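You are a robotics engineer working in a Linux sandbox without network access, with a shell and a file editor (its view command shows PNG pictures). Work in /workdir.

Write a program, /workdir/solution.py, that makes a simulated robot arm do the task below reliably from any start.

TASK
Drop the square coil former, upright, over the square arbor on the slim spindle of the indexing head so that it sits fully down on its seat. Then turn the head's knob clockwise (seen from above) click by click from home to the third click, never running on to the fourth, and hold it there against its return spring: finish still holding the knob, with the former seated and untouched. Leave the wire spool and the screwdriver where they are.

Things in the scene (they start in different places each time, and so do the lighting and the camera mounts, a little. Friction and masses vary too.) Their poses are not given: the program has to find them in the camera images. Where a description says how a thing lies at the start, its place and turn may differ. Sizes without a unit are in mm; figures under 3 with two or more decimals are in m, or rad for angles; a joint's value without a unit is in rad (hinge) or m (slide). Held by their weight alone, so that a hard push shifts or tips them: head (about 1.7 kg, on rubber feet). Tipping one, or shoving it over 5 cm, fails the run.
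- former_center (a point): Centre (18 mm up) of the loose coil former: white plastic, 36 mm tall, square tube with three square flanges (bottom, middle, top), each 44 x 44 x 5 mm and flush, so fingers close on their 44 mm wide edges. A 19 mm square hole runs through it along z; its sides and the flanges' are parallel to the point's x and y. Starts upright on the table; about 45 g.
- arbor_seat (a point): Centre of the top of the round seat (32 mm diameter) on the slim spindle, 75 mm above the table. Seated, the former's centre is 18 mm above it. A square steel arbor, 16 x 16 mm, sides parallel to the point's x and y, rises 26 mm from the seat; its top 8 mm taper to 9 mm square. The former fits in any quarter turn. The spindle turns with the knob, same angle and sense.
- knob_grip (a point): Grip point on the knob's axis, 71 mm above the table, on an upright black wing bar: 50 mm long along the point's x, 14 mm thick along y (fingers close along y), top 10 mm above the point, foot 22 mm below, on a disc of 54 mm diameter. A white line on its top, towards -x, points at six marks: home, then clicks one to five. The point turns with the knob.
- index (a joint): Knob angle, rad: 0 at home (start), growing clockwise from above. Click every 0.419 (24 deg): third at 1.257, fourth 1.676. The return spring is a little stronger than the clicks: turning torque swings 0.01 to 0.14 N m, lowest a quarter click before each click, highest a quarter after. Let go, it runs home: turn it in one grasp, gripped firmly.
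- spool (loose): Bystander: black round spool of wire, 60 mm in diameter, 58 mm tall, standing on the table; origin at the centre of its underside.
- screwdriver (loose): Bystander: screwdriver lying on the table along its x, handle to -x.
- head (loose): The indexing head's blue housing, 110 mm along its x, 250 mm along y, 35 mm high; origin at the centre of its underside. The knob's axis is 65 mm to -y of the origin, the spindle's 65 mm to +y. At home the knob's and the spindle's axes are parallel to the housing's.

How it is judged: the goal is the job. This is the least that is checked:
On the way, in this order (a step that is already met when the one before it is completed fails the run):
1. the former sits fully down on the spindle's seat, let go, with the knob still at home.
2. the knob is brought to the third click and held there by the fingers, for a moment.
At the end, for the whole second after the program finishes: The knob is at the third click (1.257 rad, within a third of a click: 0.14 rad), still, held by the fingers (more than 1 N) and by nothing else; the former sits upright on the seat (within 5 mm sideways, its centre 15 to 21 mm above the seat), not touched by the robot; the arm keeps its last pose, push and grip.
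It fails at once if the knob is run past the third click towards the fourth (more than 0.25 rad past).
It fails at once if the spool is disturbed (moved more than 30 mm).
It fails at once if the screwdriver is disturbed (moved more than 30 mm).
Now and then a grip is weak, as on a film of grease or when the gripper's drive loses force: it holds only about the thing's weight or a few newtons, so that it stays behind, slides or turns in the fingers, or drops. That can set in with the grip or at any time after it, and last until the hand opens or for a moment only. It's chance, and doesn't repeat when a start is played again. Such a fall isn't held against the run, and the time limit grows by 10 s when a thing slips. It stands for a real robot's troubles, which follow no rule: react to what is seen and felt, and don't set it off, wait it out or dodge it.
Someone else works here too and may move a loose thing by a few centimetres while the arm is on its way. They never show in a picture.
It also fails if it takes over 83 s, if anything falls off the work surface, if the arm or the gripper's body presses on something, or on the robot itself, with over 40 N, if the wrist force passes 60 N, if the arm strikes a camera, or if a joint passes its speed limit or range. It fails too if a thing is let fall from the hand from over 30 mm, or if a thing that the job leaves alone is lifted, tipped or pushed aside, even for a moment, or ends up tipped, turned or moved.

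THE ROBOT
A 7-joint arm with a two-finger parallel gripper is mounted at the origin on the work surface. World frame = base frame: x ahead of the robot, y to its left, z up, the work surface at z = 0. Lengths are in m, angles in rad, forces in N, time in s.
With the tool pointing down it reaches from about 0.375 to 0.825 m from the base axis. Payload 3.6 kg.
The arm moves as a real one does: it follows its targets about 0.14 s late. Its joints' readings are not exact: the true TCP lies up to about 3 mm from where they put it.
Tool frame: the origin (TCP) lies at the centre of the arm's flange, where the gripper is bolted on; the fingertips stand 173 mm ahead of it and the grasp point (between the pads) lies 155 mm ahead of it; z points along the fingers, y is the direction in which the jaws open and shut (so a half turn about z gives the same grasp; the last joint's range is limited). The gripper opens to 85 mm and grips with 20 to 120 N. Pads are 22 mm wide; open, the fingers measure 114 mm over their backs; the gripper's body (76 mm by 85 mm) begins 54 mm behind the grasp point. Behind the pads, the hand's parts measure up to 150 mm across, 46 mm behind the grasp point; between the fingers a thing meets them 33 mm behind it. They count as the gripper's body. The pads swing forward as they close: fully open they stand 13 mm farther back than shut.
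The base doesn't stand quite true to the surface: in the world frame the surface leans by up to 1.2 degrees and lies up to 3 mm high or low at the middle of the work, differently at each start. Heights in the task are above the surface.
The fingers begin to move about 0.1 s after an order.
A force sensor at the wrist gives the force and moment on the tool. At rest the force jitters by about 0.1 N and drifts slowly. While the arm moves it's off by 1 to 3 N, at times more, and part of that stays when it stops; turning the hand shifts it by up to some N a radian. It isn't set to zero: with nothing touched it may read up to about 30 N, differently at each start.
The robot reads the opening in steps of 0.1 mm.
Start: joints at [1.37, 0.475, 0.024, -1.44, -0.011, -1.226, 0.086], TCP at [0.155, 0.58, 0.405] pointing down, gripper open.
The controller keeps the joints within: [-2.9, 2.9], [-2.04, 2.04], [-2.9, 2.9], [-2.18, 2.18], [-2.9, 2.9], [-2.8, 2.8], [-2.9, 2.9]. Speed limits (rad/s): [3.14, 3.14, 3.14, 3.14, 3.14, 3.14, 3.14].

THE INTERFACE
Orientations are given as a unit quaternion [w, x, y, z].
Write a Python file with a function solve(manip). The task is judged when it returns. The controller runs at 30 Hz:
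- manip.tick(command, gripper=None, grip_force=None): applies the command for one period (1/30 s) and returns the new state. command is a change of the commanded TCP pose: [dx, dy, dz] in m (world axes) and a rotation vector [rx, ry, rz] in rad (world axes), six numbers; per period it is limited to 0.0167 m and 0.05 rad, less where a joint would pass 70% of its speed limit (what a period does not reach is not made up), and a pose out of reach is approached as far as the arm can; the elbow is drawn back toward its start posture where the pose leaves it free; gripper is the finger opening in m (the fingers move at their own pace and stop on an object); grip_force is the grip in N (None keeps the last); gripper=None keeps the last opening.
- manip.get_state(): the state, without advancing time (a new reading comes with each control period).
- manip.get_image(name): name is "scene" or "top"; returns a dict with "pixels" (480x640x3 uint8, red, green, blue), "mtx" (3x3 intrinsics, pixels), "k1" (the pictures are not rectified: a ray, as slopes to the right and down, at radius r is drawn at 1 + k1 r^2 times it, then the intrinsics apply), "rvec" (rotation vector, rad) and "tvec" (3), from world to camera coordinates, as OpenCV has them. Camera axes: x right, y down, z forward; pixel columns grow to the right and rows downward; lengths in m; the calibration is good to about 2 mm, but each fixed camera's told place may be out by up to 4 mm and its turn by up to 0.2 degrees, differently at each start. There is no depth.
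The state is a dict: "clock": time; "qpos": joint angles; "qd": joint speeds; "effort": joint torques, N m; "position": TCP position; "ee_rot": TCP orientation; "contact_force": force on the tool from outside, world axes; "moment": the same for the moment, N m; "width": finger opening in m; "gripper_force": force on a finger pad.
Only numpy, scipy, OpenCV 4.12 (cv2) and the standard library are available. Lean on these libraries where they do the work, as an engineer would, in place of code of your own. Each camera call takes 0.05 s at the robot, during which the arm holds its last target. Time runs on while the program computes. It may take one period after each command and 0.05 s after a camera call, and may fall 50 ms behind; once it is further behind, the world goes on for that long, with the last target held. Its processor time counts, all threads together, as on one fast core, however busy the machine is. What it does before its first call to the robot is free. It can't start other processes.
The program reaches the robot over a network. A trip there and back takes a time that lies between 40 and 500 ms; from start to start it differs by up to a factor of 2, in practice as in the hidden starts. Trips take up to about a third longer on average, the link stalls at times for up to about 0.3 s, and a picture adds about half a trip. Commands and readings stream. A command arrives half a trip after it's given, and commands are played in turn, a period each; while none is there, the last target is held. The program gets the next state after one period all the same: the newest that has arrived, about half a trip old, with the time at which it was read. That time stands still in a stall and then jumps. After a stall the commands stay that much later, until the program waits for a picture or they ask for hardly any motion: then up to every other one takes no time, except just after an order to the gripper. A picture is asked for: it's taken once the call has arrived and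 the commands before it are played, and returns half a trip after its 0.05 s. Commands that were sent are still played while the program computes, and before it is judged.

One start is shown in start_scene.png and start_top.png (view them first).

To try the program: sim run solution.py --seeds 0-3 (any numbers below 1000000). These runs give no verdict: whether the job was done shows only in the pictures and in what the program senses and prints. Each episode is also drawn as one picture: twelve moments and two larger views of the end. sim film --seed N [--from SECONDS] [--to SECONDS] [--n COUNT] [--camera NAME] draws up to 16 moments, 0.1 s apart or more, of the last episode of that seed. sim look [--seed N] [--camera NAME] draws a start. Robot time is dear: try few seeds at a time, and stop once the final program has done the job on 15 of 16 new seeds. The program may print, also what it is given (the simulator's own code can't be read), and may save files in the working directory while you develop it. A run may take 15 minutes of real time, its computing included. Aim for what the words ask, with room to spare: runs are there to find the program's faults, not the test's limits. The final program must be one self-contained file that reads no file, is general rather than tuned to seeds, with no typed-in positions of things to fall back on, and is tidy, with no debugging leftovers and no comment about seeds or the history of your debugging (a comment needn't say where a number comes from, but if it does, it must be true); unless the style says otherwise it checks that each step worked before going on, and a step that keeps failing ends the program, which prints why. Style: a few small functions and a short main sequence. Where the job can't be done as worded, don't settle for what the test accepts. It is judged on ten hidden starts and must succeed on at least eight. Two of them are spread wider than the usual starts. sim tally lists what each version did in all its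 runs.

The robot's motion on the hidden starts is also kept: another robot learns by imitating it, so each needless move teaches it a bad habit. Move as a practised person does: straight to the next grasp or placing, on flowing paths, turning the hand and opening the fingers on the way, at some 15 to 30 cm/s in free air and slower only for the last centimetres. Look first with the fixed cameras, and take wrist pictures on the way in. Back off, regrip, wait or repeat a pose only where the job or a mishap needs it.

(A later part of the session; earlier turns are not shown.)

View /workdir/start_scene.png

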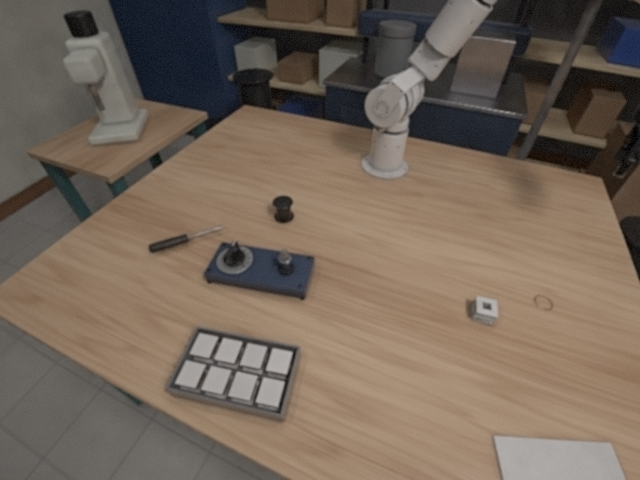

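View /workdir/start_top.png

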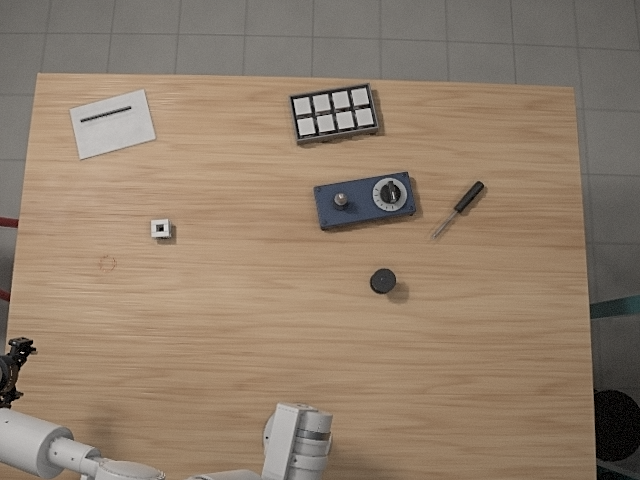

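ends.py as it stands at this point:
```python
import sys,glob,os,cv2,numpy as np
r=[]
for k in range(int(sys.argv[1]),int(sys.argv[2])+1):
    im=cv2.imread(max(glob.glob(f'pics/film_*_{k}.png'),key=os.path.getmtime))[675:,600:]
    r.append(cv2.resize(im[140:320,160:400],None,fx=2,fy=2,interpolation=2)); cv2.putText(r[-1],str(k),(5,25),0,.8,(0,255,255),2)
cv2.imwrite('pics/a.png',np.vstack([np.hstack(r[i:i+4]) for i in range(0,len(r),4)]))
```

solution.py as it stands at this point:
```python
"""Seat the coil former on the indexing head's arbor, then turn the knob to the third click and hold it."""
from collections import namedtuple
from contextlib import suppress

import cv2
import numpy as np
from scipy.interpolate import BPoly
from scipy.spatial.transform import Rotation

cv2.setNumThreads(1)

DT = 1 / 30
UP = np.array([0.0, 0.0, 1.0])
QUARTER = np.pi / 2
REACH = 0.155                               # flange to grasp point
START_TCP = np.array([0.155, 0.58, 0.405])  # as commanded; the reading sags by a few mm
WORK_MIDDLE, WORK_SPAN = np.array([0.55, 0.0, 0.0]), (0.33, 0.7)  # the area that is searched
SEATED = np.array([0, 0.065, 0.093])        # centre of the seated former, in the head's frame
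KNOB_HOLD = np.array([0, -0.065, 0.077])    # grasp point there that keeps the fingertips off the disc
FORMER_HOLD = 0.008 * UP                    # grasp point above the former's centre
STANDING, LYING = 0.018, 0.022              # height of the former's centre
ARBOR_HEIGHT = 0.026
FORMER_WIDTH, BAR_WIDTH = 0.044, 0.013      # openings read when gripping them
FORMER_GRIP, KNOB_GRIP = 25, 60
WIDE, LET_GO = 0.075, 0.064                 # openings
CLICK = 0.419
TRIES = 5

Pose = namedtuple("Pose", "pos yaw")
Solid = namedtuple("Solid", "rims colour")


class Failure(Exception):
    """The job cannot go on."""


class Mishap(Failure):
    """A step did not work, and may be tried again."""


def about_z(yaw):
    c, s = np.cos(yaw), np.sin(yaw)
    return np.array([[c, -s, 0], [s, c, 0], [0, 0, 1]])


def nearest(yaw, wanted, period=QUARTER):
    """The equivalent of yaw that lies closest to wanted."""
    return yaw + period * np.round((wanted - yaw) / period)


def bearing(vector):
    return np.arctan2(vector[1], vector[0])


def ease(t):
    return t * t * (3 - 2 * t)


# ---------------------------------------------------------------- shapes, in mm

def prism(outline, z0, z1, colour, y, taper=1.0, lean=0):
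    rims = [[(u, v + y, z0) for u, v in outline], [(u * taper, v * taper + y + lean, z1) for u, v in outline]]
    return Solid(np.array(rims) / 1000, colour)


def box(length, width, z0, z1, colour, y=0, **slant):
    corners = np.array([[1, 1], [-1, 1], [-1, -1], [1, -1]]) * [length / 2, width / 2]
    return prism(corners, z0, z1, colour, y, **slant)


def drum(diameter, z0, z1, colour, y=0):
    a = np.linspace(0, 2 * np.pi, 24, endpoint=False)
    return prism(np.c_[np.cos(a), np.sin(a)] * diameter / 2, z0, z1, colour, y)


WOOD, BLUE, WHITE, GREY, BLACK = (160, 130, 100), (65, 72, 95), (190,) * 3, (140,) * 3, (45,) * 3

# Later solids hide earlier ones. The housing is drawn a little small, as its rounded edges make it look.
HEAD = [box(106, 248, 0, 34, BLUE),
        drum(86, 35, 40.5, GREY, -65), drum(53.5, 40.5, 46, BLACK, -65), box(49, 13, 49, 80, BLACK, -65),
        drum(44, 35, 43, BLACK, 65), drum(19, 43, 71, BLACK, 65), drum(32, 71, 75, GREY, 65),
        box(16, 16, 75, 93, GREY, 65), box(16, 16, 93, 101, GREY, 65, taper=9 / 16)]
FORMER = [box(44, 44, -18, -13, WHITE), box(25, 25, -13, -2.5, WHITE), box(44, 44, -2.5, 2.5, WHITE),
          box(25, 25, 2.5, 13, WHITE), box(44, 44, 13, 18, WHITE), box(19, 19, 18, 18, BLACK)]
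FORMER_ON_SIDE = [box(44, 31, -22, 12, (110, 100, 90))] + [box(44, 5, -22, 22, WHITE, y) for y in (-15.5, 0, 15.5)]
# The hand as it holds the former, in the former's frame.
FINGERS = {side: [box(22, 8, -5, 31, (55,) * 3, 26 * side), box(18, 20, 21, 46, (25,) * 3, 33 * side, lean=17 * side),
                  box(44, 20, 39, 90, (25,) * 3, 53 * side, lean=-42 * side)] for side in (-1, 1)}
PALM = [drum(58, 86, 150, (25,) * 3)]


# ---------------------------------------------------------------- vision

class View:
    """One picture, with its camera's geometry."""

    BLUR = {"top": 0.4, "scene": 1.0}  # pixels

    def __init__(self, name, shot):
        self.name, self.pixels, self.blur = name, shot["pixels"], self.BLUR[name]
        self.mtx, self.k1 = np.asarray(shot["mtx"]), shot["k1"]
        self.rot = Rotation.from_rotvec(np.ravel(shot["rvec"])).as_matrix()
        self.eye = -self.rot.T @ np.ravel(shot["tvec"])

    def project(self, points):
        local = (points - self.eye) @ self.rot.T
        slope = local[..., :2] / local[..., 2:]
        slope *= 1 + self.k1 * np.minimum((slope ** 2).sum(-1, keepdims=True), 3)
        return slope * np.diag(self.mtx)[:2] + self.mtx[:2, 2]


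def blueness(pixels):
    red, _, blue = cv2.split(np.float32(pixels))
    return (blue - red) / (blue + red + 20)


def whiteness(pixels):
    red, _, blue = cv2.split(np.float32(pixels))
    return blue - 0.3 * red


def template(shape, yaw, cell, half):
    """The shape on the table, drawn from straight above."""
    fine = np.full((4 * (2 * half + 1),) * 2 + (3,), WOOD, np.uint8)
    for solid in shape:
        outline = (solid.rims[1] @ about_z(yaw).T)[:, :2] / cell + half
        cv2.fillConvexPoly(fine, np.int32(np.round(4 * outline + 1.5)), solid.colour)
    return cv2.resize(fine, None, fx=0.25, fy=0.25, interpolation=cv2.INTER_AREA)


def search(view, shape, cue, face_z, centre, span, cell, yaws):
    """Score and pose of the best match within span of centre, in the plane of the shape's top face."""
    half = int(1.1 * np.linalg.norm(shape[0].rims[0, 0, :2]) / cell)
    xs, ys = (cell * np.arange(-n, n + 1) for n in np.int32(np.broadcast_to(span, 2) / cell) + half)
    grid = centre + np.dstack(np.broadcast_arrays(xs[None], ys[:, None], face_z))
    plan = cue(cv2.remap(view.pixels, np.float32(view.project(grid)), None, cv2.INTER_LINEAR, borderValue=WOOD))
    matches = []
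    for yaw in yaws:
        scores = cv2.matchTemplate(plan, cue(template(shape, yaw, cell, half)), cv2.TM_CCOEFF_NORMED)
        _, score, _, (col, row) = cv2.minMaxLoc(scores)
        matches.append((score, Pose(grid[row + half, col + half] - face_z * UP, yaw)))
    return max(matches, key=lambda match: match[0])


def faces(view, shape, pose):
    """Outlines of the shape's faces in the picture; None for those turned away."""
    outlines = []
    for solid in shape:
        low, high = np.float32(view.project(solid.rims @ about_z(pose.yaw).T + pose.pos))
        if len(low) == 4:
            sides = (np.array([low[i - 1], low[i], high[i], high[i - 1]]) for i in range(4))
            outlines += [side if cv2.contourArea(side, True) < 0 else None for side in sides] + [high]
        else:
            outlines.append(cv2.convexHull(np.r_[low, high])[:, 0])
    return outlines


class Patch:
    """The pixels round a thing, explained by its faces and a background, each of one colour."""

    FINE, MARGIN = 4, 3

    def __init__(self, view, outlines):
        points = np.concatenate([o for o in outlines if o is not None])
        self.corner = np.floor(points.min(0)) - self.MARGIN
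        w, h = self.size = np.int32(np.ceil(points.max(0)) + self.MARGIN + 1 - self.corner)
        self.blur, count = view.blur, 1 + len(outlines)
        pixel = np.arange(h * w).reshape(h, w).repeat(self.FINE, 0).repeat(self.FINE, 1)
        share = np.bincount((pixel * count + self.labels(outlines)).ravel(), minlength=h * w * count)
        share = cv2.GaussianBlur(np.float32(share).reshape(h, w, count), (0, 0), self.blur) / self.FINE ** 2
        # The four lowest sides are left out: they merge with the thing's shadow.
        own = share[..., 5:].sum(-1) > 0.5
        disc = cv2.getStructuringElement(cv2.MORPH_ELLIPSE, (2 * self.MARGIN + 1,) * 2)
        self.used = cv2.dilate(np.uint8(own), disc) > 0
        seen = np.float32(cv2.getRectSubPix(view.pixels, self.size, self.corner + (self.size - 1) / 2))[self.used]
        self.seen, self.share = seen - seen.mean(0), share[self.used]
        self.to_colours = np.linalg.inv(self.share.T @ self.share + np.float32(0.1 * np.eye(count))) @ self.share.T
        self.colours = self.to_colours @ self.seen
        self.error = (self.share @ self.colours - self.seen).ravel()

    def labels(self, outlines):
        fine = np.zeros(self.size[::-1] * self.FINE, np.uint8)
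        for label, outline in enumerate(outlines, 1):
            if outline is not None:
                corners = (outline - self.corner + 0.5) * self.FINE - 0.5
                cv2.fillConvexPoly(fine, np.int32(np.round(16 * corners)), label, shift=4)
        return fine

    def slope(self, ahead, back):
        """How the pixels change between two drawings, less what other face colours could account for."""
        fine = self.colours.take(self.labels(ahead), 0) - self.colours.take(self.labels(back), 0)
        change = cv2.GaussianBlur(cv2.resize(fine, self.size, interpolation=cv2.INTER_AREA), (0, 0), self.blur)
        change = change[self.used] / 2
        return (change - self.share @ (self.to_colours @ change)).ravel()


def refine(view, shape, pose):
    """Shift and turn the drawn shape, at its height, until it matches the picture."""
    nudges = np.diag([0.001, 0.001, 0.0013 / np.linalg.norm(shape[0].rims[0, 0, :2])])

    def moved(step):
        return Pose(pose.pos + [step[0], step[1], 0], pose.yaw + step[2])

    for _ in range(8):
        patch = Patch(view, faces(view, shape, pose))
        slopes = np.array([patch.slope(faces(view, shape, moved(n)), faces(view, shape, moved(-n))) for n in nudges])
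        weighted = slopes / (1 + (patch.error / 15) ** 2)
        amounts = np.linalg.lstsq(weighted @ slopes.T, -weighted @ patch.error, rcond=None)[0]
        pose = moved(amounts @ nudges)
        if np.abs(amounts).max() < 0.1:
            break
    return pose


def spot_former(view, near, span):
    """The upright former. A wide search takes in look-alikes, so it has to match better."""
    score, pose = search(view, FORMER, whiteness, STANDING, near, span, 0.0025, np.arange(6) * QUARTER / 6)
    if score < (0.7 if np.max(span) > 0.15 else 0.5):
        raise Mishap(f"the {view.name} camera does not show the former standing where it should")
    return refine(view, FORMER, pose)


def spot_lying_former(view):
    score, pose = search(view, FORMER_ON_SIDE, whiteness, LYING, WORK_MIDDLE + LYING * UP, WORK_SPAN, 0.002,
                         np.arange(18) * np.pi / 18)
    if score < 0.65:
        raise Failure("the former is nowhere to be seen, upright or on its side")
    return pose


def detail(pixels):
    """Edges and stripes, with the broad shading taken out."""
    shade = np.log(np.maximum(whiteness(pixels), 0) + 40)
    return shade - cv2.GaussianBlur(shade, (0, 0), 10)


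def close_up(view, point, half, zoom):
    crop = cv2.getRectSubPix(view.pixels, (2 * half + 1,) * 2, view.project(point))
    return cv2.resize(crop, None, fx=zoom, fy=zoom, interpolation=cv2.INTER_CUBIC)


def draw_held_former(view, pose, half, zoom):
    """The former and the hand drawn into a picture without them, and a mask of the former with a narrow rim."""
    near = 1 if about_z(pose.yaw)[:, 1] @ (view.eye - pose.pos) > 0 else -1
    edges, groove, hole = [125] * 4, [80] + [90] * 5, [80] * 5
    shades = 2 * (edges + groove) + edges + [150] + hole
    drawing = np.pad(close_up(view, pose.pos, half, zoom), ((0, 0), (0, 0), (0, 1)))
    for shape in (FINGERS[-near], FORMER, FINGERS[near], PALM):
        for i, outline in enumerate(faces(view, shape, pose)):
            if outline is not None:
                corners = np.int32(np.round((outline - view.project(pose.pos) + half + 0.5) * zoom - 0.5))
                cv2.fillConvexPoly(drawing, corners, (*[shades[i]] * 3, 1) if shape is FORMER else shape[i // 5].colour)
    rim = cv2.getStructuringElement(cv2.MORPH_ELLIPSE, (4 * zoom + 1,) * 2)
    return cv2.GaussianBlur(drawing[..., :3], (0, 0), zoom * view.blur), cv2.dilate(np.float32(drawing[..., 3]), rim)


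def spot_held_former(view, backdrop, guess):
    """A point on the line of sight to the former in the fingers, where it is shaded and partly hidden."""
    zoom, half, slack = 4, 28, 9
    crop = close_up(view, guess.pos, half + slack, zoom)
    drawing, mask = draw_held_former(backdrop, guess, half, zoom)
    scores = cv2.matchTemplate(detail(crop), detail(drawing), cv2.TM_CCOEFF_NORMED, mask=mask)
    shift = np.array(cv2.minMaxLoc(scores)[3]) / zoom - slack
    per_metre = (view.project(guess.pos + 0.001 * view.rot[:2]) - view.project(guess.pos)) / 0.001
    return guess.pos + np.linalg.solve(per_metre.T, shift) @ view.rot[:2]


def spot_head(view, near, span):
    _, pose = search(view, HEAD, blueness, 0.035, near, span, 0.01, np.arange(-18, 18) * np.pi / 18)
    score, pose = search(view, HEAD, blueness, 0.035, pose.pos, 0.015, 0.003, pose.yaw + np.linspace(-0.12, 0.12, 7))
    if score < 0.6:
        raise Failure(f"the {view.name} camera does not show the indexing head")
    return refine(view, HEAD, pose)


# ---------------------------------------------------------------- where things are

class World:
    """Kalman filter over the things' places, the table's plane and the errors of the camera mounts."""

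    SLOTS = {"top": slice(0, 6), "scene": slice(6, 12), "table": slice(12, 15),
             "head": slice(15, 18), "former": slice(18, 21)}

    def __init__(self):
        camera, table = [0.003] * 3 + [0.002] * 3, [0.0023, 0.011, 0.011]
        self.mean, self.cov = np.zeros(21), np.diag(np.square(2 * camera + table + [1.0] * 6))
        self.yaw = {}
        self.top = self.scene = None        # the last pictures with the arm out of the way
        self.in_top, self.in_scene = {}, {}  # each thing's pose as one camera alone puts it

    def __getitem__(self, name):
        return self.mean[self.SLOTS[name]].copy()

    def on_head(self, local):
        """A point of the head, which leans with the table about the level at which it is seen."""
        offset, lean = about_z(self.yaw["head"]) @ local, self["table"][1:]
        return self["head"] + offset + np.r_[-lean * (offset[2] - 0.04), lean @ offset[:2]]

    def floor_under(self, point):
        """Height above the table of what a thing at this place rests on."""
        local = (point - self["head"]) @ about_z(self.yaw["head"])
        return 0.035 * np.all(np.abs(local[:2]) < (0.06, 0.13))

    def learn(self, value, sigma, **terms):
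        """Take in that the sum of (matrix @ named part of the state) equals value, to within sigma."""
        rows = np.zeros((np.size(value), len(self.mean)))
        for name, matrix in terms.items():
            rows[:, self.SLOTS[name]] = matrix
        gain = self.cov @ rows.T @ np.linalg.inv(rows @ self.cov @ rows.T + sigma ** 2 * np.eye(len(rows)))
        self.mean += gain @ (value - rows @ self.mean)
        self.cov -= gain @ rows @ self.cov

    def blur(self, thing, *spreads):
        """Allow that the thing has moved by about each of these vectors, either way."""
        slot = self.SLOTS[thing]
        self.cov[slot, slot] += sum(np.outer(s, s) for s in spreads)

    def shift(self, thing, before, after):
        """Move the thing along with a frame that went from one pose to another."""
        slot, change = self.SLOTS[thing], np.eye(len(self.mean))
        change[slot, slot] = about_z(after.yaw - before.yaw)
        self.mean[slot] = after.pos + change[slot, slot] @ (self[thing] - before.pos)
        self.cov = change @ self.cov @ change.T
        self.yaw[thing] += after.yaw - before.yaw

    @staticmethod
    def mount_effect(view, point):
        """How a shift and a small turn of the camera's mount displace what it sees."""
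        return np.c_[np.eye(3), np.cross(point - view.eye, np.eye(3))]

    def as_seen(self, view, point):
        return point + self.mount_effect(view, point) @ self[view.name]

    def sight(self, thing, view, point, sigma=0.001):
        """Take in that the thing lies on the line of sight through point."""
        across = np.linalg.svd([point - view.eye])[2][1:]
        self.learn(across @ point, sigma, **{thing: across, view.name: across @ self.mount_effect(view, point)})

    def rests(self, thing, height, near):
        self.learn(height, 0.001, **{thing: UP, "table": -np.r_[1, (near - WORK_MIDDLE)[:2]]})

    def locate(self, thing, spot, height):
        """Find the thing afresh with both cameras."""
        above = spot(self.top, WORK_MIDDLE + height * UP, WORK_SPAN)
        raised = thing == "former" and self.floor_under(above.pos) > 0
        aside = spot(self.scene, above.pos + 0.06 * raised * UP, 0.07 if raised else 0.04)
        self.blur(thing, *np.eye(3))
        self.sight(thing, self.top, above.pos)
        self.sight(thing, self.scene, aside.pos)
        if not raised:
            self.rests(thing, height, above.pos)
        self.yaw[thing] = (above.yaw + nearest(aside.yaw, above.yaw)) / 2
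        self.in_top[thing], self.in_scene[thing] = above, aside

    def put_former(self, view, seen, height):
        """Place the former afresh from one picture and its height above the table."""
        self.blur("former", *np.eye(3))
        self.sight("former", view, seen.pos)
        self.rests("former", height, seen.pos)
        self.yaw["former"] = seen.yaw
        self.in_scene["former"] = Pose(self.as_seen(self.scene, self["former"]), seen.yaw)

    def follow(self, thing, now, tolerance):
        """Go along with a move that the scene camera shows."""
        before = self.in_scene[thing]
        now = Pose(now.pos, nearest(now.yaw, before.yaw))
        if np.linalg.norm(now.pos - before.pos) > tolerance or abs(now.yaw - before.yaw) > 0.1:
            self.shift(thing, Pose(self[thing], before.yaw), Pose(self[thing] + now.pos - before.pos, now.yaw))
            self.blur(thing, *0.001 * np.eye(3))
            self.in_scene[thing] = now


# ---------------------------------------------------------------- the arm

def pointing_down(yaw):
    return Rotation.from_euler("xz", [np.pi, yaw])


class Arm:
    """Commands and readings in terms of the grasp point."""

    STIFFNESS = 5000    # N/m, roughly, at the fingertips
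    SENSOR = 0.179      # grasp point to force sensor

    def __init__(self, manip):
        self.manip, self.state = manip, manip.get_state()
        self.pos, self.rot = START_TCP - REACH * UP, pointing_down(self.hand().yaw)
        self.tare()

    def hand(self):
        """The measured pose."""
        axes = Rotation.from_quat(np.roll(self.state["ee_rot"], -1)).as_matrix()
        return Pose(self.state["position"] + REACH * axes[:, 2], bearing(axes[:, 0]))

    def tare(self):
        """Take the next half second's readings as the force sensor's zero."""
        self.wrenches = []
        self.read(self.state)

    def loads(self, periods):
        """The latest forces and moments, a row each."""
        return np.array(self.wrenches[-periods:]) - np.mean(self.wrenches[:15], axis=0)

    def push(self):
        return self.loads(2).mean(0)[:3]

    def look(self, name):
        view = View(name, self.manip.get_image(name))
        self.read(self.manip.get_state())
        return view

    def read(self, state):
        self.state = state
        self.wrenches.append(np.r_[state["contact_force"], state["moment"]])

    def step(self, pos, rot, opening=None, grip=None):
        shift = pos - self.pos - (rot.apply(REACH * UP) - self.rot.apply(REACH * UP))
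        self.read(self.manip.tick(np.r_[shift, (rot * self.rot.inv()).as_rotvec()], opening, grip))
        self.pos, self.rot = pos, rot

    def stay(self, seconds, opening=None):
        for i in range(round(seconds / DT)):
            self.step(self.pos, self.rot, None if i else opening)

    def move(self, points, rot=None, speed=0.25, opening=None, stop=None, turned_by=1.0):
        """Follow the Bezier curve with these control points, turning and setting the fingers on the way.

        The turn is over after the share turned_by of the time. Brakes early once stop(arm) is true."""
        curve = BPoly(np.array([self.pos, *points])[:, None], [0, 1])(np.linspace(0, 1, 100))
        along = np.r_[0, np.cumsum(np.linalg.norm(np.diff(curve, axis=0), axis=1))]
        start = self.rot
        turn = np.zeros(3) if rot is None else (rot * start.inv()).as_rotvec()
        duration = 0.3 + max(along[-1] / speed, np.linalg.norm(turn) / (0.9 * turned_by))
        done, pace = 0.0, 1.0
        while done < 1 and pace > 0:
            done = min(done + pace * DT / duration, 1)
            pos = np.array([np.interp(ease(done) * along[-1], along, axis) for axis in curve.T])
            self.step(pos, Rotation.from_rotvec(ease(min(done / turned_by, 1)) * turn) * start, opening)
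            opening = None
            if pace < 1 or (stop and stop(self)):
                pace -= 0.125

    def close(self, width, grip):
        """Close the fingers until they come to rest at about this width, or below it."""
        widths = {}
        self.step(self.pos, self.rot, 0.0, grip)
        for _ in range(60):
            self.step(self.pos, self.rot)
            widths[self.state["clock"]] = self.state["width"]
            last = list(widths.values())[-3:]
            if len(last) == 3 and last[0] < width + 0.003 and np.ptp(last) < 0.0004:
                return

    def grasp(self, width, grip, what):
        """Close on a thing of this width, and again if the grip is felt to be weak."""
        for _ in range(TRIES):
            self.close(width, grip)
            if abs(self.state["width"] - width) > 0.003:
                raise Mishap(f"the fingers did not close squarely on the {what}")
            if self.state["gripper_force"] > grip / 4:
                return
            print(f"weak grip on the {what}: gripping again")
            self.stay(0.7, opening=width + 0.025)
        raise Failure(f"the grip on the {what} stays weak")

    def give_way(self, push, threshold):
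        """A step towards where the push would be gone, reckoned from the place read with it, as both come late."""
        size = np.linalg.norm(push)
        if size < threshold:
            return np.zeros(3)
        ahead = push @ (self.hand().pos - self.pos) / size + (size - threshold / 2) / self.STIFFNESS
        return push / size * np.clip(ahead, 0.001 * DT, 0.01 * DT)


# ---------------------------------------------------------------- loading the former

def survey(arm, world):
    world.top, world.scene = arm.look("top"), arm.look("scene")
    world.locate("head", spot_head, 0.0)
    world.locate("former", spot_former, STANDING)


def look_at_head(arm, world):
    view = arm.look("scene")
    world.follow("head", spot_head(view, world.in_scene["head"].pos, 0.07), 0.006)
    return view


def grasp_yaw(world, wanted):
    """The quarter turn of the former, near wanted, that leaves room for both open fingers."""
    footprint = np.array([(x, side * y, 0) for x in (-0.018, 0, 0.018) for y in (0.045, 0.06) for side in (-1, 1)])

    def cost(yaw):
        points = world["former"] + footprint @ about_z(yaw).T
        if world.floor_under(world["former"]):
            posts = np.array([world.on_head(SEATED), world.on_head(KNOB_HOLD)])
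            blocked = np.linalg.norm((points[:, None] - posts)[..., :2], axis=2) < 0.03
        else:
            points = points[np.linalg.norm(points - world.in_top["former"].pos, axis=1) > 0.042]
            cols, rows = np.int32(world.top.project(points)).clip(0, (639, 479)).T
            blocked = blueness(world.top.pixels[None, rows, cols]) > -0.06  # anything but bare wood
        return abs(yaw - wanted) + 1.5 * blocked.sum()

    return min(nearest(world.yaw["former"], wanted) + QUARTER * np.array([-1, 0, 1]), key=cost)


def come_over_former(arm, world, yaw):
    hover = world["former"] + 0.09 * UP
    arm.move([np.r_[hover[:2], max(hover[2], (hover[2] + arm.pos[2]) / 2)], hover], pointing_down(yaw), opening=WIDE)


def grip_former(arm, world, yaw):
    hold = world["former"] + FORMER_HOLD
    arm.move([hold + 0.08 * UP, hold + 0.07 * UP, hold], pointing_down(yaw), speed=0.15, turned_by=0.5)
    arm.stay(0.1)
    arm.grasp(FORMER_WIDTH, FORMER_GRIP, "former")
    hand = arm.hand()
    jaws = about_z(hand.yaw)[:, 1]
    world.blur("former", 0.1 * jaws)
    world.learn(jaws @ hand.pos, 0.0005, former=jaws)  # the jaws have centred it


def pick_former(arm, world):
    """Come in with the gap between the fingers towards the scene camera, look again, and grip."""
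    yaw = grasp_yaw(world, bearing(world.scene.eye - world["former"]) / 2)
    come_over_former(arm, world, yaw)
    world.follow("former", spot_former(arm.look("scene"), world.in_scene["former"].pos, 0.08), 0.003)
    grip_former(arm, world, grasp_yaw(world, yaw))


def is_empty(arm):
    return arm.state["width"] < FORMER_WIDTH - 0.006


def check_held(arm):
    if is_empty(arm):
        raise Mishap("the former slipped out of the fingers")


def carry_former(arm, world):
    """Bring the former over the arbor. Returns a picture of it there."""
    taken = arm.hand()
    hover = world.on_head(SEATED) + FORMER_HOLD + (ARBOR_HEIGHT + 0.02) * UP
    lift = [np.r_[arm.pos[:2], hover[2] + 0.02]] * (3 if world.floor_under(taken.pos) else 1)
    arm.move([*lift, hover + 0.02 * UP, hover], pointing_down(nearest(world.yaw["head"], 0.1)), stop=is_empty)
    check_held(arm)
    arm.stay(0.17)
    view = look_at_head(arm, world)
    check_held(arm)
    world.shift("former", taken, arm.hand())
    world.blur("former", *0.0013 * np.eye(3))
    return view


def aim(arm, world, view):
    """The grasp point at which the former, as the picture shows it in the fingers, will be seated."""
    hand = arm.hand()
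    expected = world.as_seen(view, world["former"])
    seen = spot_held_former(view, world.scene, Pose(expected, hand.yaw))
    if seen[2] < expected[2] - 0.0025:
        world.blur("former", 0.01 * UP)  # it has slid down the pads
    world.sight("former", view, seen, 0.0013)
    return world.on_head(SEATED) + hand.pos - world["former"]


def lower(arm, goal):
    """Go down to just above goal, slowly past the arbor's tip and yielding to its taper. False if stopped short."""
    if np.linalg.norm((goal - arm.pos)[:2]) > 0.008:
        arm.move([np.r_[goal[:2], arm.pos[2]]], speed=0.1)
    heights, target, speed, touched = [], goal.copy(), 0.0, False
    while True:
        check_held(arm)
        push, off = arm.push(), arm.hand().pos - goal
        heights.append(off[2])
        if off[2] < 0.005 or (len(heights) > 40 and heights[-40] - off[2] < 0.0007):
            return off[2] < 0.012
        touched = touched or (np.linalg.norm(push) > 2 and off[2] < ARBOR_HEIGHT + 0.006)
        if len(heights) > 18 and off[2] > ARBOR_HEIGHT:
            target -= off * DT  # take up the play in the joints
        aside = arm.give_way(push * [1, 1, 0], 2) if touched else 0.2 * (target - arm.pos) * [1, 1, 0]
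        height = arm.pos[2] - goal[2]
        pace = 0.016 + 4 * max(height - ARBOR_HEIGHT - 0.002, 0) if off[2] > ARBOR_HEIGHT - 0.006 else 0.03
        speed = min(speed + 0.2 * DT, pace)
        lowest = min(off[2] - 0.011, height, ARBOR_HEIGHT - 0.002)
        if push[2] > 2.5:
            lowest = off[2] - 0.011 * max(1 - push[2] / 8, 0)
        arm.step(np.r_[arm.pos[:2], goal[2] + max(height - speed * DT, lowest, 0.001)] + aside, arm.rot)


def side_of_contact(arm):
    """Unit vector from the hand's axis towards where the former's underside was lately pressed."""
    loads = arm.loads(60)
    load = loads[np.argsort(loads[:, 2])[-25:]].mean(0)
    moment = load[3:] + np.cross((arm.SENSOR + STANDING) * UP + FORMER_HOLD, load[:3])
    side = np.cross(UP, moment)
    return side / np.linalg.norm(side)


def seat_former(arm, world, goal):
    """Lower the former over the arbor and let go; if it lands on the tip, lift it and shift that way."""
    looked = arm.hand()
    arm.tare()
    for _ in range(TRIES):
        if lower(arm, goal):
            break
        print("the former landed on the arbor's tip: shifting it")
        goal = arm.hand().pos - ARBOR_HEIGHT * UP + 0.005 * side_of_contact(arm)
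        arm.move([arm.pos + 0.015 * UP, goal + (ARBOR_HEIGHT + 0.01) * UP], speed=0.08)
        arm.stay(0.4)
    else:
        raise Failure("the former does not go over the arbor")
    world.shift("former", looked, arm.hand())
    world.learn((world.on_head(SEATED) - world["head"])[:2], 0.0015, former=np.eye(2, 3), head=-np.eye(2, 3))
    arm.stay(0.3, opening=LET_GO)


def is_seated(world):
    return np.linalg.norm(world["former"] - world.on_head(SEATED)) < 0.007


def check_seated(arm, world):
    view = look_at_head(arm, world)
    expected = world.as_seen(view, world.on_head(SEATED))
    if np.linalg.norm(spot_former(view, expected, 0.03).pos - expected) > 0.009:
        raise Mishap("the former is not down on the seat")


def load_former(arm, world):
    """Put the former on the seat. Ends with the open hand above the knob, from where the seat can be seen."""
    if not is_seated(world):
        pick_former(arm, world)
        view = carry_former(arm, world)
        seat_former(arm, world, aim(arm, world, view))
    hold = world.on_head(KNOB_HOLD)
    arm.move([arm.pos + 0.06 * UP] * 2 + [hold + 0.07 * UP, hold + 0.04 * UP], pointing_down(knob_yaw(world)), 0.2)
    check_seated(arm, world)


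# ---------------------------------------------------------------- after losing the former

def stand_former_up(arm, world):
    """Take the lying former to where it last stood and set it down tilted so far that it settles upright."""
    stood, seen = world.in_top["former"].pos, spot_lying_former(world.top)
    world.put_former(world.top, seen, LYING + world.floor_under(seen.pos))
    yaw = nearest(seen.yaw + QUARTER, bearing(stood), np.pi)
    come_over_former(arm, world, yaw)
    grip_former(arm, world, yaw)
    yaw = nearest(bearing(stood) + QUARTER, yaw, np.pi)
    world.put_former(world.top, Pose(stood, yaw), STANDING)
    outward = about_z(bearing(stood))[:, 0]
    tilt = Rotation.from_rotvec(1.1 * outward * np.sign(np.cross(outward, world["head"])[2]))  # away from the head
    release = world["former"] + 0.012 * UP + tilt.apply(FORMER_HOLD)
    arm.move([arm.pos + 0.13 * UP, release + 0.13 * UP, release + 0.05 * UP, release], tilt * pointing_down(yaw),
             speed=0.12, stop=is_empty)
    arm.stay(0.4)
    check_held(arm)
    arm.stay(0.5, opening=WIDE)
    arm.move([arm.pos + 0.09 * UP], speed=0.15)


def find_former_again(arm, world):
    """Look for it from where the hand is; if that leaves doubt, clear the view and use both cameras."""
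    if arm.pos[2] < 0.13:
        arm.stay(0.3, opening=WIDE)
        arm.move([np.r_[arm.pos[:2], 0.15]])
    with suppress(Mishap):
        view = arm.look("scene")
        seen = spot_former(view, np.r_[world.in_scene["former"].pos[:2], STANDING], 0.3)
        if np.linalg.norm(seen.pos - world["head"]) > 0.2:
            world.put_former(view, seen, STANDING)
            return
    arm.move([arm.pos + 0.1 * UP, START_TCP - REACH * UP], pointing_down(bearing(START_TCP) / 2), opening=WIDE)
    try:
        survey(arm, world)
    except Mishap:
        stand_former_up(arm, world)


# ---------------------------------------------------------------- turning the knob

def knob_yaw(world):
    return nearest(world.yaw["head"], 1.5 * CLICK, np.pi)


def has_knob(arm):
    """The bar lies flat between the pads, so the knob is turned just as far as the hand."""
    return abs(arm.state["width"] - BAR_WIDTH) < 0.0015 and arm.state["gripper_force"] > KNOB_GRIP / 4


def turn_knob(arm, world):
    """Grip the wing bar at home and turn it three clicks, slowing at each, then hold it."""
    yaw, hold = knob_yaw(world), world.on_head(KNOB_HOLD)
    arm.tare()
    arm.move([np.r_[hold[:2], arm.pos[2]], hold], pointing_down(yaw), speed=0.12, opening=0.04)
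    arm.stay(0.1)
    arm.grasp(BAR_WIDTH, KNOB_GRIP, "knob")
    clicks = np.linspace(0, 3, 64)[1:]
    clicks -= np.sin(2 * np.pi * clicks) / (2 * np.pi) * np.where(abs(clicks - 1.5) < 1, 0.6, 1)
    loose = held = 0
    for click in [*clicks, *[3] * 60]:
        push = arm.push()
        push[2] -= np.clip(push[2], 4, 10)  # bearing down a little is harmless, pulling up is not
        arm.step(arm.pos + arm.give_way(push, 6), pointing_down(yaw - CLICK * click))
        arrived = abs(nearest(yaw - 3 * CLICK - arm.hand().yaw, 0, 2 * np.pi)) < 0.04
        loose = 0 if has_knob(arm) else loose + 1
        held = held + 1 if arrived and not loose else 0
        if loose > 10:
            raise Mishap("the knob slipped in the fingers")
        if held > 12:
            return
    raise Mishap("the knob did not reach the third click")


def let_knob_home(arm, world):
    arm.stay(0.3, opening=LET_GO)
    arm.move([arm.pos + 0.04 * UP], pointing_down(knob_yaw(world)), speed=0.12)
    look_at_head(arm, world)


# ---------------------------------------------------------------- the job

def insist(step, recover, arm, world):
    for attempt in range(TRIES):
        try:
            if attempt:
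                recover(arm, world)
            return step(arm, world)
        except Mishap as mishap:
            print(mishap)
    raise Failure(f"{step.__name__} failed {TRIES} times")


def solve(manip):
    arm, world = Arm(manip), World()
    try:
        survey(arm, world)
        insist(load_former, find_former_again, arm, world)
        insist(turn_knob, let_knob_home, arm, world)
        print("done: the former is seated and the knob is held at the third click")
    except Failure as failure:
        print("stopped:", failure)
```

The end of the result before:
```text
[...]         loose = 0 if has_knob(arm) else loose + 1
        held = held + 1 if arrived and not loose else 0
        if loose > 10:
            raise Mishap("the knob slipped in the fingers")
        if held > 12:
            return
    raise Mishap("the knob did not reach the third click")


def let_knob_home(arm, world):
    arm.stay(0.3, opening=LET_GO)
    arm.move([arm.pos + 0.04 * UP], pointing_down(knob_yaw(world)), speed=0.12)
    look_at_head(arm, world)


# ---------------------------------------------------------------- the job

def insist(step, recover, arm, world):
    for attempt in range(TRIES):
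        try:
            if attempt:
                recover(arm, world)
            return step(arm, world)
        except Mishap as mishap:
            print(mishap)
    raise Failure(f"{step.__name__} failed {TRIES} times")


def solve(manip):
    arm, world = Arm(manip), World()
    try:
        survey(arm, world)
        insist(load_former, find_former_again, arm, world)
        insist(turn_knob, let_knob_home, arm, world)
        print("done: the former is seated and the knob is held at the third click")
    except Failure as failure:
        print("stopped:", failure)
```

```bash
cd /workdir; cp data/r_2[23].pkl old/; cp data/r_17.pkl old/r_17b.pkl; cat > t15.py <<'E'
import pickle,sys,numpy as np
from solution import *
np.set_printoptions(precision=1,suppress=True,linewidth=220,floatmode='fixed',sign=' ')
src=open('solution.py').read().replace("    shift = np.array(cv2.min","    spot_held_former.sc=scores\n    shift = np.array(cv2.min")
D=[]
for f in sys.argv[1:]:
    sh=pickle.load(open(f,'rb'))[1]
    for n,s,i,st in sh:
        if abs(st['width']-.044)<.002:
            a=Arm.__new__(Arm);a.state=st;h=a.hand();D.append((View(n,s),View(n,sh[1][1]),Pose(h.pos-.008*UP,h.yaw)))
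for sg,c,palm in((10,9,58),(10,.05,58),(6,9,58),(6,.03,58),(6,.03,66),(4,.02,58),(4,.02,66)):
    G={};exec(src.replace("shade - cv2.GaussianBlur(shade, (0, 0), 10)",f"np.tanh((cv2.GaussianBlur(shade,(0,0),2) - cv2.GaussianBlur(shade, (0, 0), {sg}))/{c})").replace("drum(58",f"drum({palm}"),G);o=[]
    for d in D:
        G['spot_held_former'](*d);sc=G['spot_held_former'].sc.copy();_,m,_,p=cv2.minMaxLoc(sc);cv2.circle(sc,p,10,-1,-1);o.append((p[0]/4-9,p[1]/4-9,10*(1-sc.max()/m)))
    print(sg,c,palm,'\n',np.array(o).T)
E
OMP_NUM_THREADS=1 python3 t15.py old/r_17.pkl old/r_17b.pkl old/r_?.pkl old/r_1[234589].pkl old/r_2?.pkl
```

```text
10 9 58 
 [[ 0.2  0.0  0.0  0.5  0.8  0.8 -1.0 -0.2 -1.2  0.2  1.2  0.5  1.5 -0.5  2.2  1.5 -0.5  0.2  1.2  2.8  1.2]
 [-2.2 -2.5  1.0 -0.2  0.0 -2.8 -0.5 -0.8 -2.0  0.0  0.2 -1.5  0.0 -0.8 -1.0 -1.5 -0.5 -1.8 -1.2 -2.0  1.2]
 [ 2.3  2.5  4.6  5.2  5.5  4.2  5.1  4.2  5.4  3.7  4.0  4.1  3.7  2.9  5.0  4.9  4.3  3.8  4.7  3.0  3.1]]
10 0.05 58 
 [[-1.2 -1.2  0.0  0.5  0.8  0.5 -1.0 -0.2 -1.2  0.2  1.2  0.5  1.5 -0.8  2.5  1.2 -0.5  0.5  1.5  2.2  1.2]
 [ 0.8  0.8  1.0 -0.2  0.0 -2.5 -0.5 -0.5 -2.0  0.0  0.0 -1.5 -0.2 -1.0 -1.0 -1.5 -0.5 -1.8 -1.2 -1.8  1.0]
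 [ 2.3  2.1  3.0  4.6  4.6  4.1  3.4  4.1  4.7  3.3  3.6  3.0  3.7  2.9  4.1  4.3  4.2  3.9  5.1  1.7  4.2]]
6 9 58 
 [[ 0.2  0.2  0.0  0.5  0.5  0.8 -1.0 -0.2 -1.2  0.0  1.2  0.2  1.5 -0.5  2.0  1.2 -0.8  0.2  1.2  2.5  1.2]
 [-2.5 -2.8  1.0 -0.5  0.0 -2.8 -0.5 -0.8 -2.0  0.0  0.0 -1.5  0.0 -1.0 -1.2 -1.5 -0.5 -1.8 -1.2 -1.8  1.2]
 [ 2.3  2.4  5.6  5.0  5.9  5.3  5.5  5.0  5.7  3.6  4.1  5.0  5.2  4.0  6.2  5.3  6.3  4.9  5.9  3.0  3.4]]
6 0.03 58 
 [[-1.2 -1.2  0.0  0.2  0.8  0.5 -1.0 -0.2 -1.2  0.2  1.0  0.5  1.5 -1.0  2.2  1.0 -0.5  0.2  1.5  2.2  1.0]
 [ 1.0  0.8  1.0 -0.5  0.0 -2.5 -0.5 -0.5 -2.0  0.0 -0.2 -1.5 -0.2 -1.0 -1.2 -1.5 -0.5 -1.8 -1.2 -1.5  1.0]
 [ 1.5  1.6  3.5  5.1  5.2  4.9  4.0  4.6  5.4  3.0  4.2  4.2  3.9  4.1  5.1  4.9  4.9  5.3  5.7  3.0  4.4]]
6 0.03 66 
 [[-1.2 -1.2  0.0  0.2  0.8  0.5 -1.0 -0.2 -1.2  0.2  1.0  0.5  1.5 -1.0  2.2  1.0 -0.5  0.2  1.5  2.2  1.0]
 [ 1.0  0.8  1.0 -0.5  0.0 -2.2 -0.5 -0.5 -2.0  0.0 -0.2 -1.5 -0.2 -1.0 -1.2 -1.5 -0.5 -1.8 -1.2 -1.5  1.0]
 [ 1.9  2.0  3.5  5.1  5.2  5.1  4.1  4.6  5.4  3.0  4.2  4.2  3.9  4.1  5.1  4.9  4.9  5.3  5.7  3.0  4.7]]
4 0.02 58 
 [[-1.5 -1.5  0.0  0.2  0.8  0.5 -0.8 -0.2 -1.2  0.0  1.0  0.5  1.5 -0.8  2.2  1.0 -0.5  0.2  1.5  2.0  1.0]
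 [ 1.0  0.8  1.0 -0.5  0.0 -2.5 -0.5 -0.5 -2.0  0.0 -0.2 -1.5 -0.2 -1.0 -1.2 -1.5 -0.5 -1.8 -1.2 -1.5  1.0]
 [ 0.9  1.1  4.6  4.9  5.8  5.5  4.3  5.1  5.6  3.5  4.2  4.0  4.4  5.3  5.6  5.5  5.8  5.9  5.8  3.2  3.3]]
4 0.02 66 
 [[-1.2 -1.5  0.0  0.2  0.8  0.2 -0.8 -0.2 -1.2  0.0  1.0  0.5  1.5 -0.8  2.2  1.0 -0.5  0.2  1.5  2.0  1.0]
 [ 1.0  0.8  1.0 -0.5  0.0 -2.2 -0.5 -0.5 -2.0  0.0 -0.2 -1.5 -0.2 -1.0 -1.2 -1.5 -0.5 -1.8 -1.2 -1.5  1.0]
 [ 1.5  1.7  4.6  4.9  5.8  5.5  4.2  5.1  5.6  3.5  4.2  4.0  4.4  5.3  5.6  5.5  5.8  5.9  5.5  3.2  4.8]]
```

```bash
cd /workdir; python3 - <<'E'
s=open('src.py').read()
def rep(a,b):
    global s
    assert a in s,a
    s=s.replace(a,b)
rep("shade - cv2.GaussianBlur(shade, (0, 0), 10)","np.tanh((cv2.GaussianBlur(shade, (0, 0), 2) - cv2.GaussianBlur(shade, (0, 0), 6)) / 0.03)")
rep("Edges and stripes, with the broad shading taken out.","Edges and stripes, faint ones counting like strong ones, with the broad shading taken out.")
rep("drum(58, 86","drum(66, 86")
rep("        lowest = min(off[2] - 0.011","        # Readings come late, so the command leads the hand only by a little, and by less under load.\n        lowest = min(off[2] - 0.011")
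open('src.py','w').write(s)
E
grep -v "# DBG" src.py > solution.py; awk 'length>120' solution.py; grep -n "print\|dbg\|seed" solution.py; sim run solution.py --seeds 200-207 | sed 's/peaks (.*limit): //' | grep -v "printed:\|drawn"
```

```text
462:            print(f"weak grip on the {what}: gripping again")
491:    footprint = np.array([(x, side * y, 0) for x in (-0.018, 0, 0.018) for y in (0.045, 0.06) for side in (-1, 1)])
494:        points = world["former"] + footprint @ about_z(yaw).T
607:        print("the former landed on the arbor's tip: shifting it")
730:            print(mishap)
740:        print("done: the former is seated and the knob is held at the third click")
742:        print("stopped:", failure)
seed 200: ran (16.2 s, 0.46 s of it while the program computed)
  {'wrist_N': 28.15, 'joint_speed': 0.23}
    done: the former is seated and the knob is held at the third click
seed 201: ran (16.92 s, 0.42 s of it while the program computed)
  {'wrist_N': 20.67, 'joint_speed': 0.25}
    done: the former is seated and the knob is held at the third click
seed 202: ran (17.58 s, 0.41 s of it while the program computed)
  {'wrist_N': 22.23, 'joint_speed': 0.25}
    done: the former is seated and the knob is held at the third click
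seed 203: ran (17.27 s, 0.47 s of it while the program computed)
  {'wrist_N': 22.31, 'joint_speed': 0.25}; upsets: ['former was moved 23 mm at 2.5 s']
    done: the former is seated and the knob is held at the third click
seed 204: ran (17.09 s, 0.47 s of it while the program computed)
  {'wrist_N': 26.23, 'joint_speed': 0.27}
    done: the former is seated and the knob is held at the third click
seed 205: ran (16.34 s, 0.47 s of it while the program computed)
  {'wrist_N': 24.79, 'joint_speed': 0.23}; upsets: ['former was moved 21 mm at 2.5 s']
    done: the former is seated and the knob is held at the third click
seed 206: ran (17.24 s, 0.52 s of it while the program computed)
  {'wrist_N': 22.52, 'joint_speed': 0.24}; upsets: ['former was moved 22 mm at 3.1 s']
    done: the former is seated and the knob is held at the third click
seed 207: ran (17.68 s, 0.42 s of it while the program computed)
  {'wrist_N': 25.71, 'joint_speed': 0.34}; upsets: ['former was moved 16 mm at 2.6 s']
    done: the former is seated and the knob is held at the third click
8 run
```

```bash
cd /workdir; sim run solution.py --seeds 208-215 | sed 's/peaks (.*limit): //' | grep -v "printed:\|drawn"; python3 ends.py 200 215; sim tally
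```

View /workdir/pics/a.png

```text
seed 208: ran (17.89 s, 0.47 s of it while the program computed)
  {'wrist_N': 24.27, 'joint_speed': 0.25}
    done: the former is seated and the knob is held at the third click
seed 209: ran (17.44 s, 0.52 s of it while the program computed)
  {'wrist_N': 21.89, 'joint_speed': 0.24}
    done: the former is seated and the knob is held at the third click
seed 210: ran (17.0 s, 0.5 s of it while the program computed)
  {'wrist_N': 24.64, 'joint_speed': 0.25}; upsets: ['former was moved 23 mm at 2.4 s']
    done: the former is seated and the knob is held at the third click
seed 211: ran (17.51 s, 0.53 s of it while the program computed)
  {'wrist_N': 20.09, 'joint_speed': 0.29}; upsets: ['former was moved 22 mm at 2.6 s']
    done: the former is seated and the knob is held at the third click
seed 212: ran (15.92 s, 0.38 s of it while the program computed)
  {'wrist_N': 24.45, 'joint_speed': 0.33}
    done: the former is seated and the knob is held at the third click
seed 213: ran (16.32 s, 0.43 s of it while the program computed)
  {'wrist_N': 29.39, 'joint_speed': 0.29}
    done: the former is seated and the knob is held at the third click
seed 214: ran (17.87 s, 0.45 s of it while the program computed)
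  {'wrist_N': 26.72, 'joint_speed': 0.37}; upsets: ['former was moved 24 mm at 2.8 s']
    done: the former is seated and the knob is held at the third click
seed 215: ran (17.98 s, 0.39 s of it while the program computed)
  {'wrist_N': 24.66, 'joint_speed': 0.42}; upsets: ['former was moved 25 mm at 2.5 s']
    done: the former is seated and the knob is held at the third click
8 run
versions 1-2: 6 runs
version 3, grab.py: 8 runs, on seeds 4-11; peak wrist force 1 N, highest fall 0 mm, largest shift of a thing to be left alone 0 mm
version 4, dev.py: 4 runs, on seeds 0-3; peak wrist force 2 N, highest fall 0 mm, largest shift of a thing to be left alone 0 mm
version 5, dev.py: 4 runs, on seeds 0-3; peak wrist force 33 N, highest fall 1 mm, largest shift of a thing to be left alone 0 mm
version 6, dev.py: 8 runs, on seeds 1-8; peak wrist force 17 N, highest fall 0 mm, largest shift of a thing to be left alone 0 mm
version 7, dev.py: 6 runs, on seeds 12-17; peak wrist force 18 N, highest fall 76 mm, largest shift of a thing to be left alone 0 mm
version 8, dev.py: 4 runs, on seeds 18-21; peak wrist force 30 N, highest fall 0 mm, largest shift of a thing to be left alone 0 mm
version 9, dev.py: 4 runs, on seeds 12-15; peak wrist force 30 N, highest fall 75 mm, largest shift of a thing to be left alone 0 mm
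version 10, solution.py: 8 runs, on seeds 100-107; peak wrist force 29 N, highest fall 0 mm, largest shift of a thing to be left alone 0 mm
version 11, dev.py: 2 runs, on seeds 17,28; peak wrist force 24 N, highest fall 0 mm, largest shift of a thing to be left alone 0 mm
version 12, dev.py: 1 runs, on seeds 17; peak wrist force 22 N, highest fall 0 mm, largest shift of a thing to be left alone 0 mm
version 13, dev.py: 2 runs, on seeds 22-23; peak wrist force 26 N, highest fall 0 mm, largest shift of a thing to be left alone 0 mm
version 14, solution.py as it stands: 16 runs, on seeds 200-215; peak wrist force 29 N, highest fall 0 mm, largest shift of a thing to be left alone 0 mm
```

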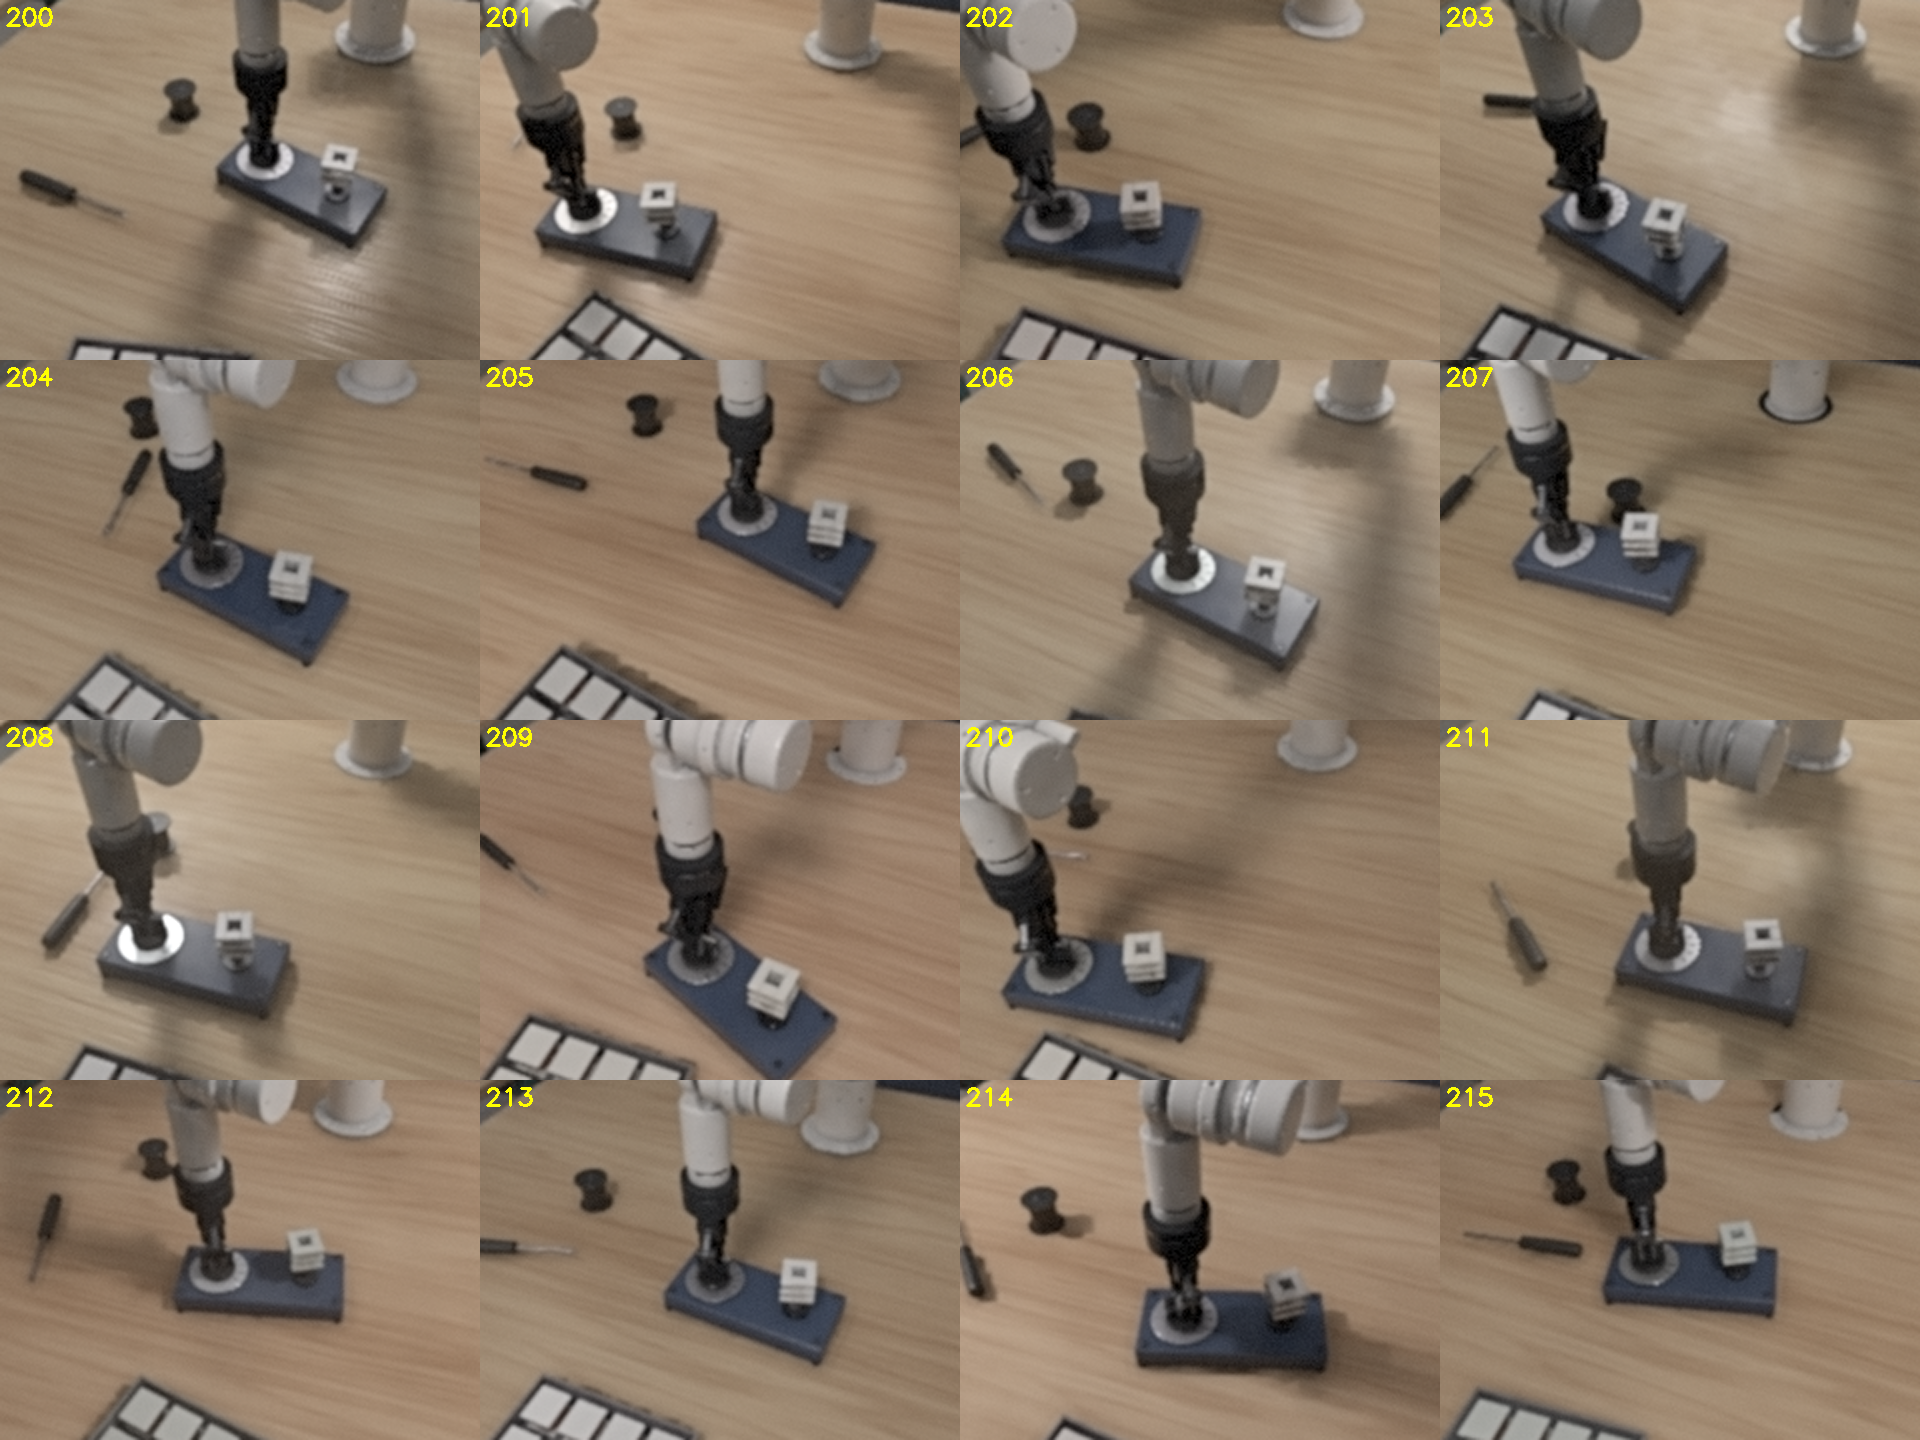

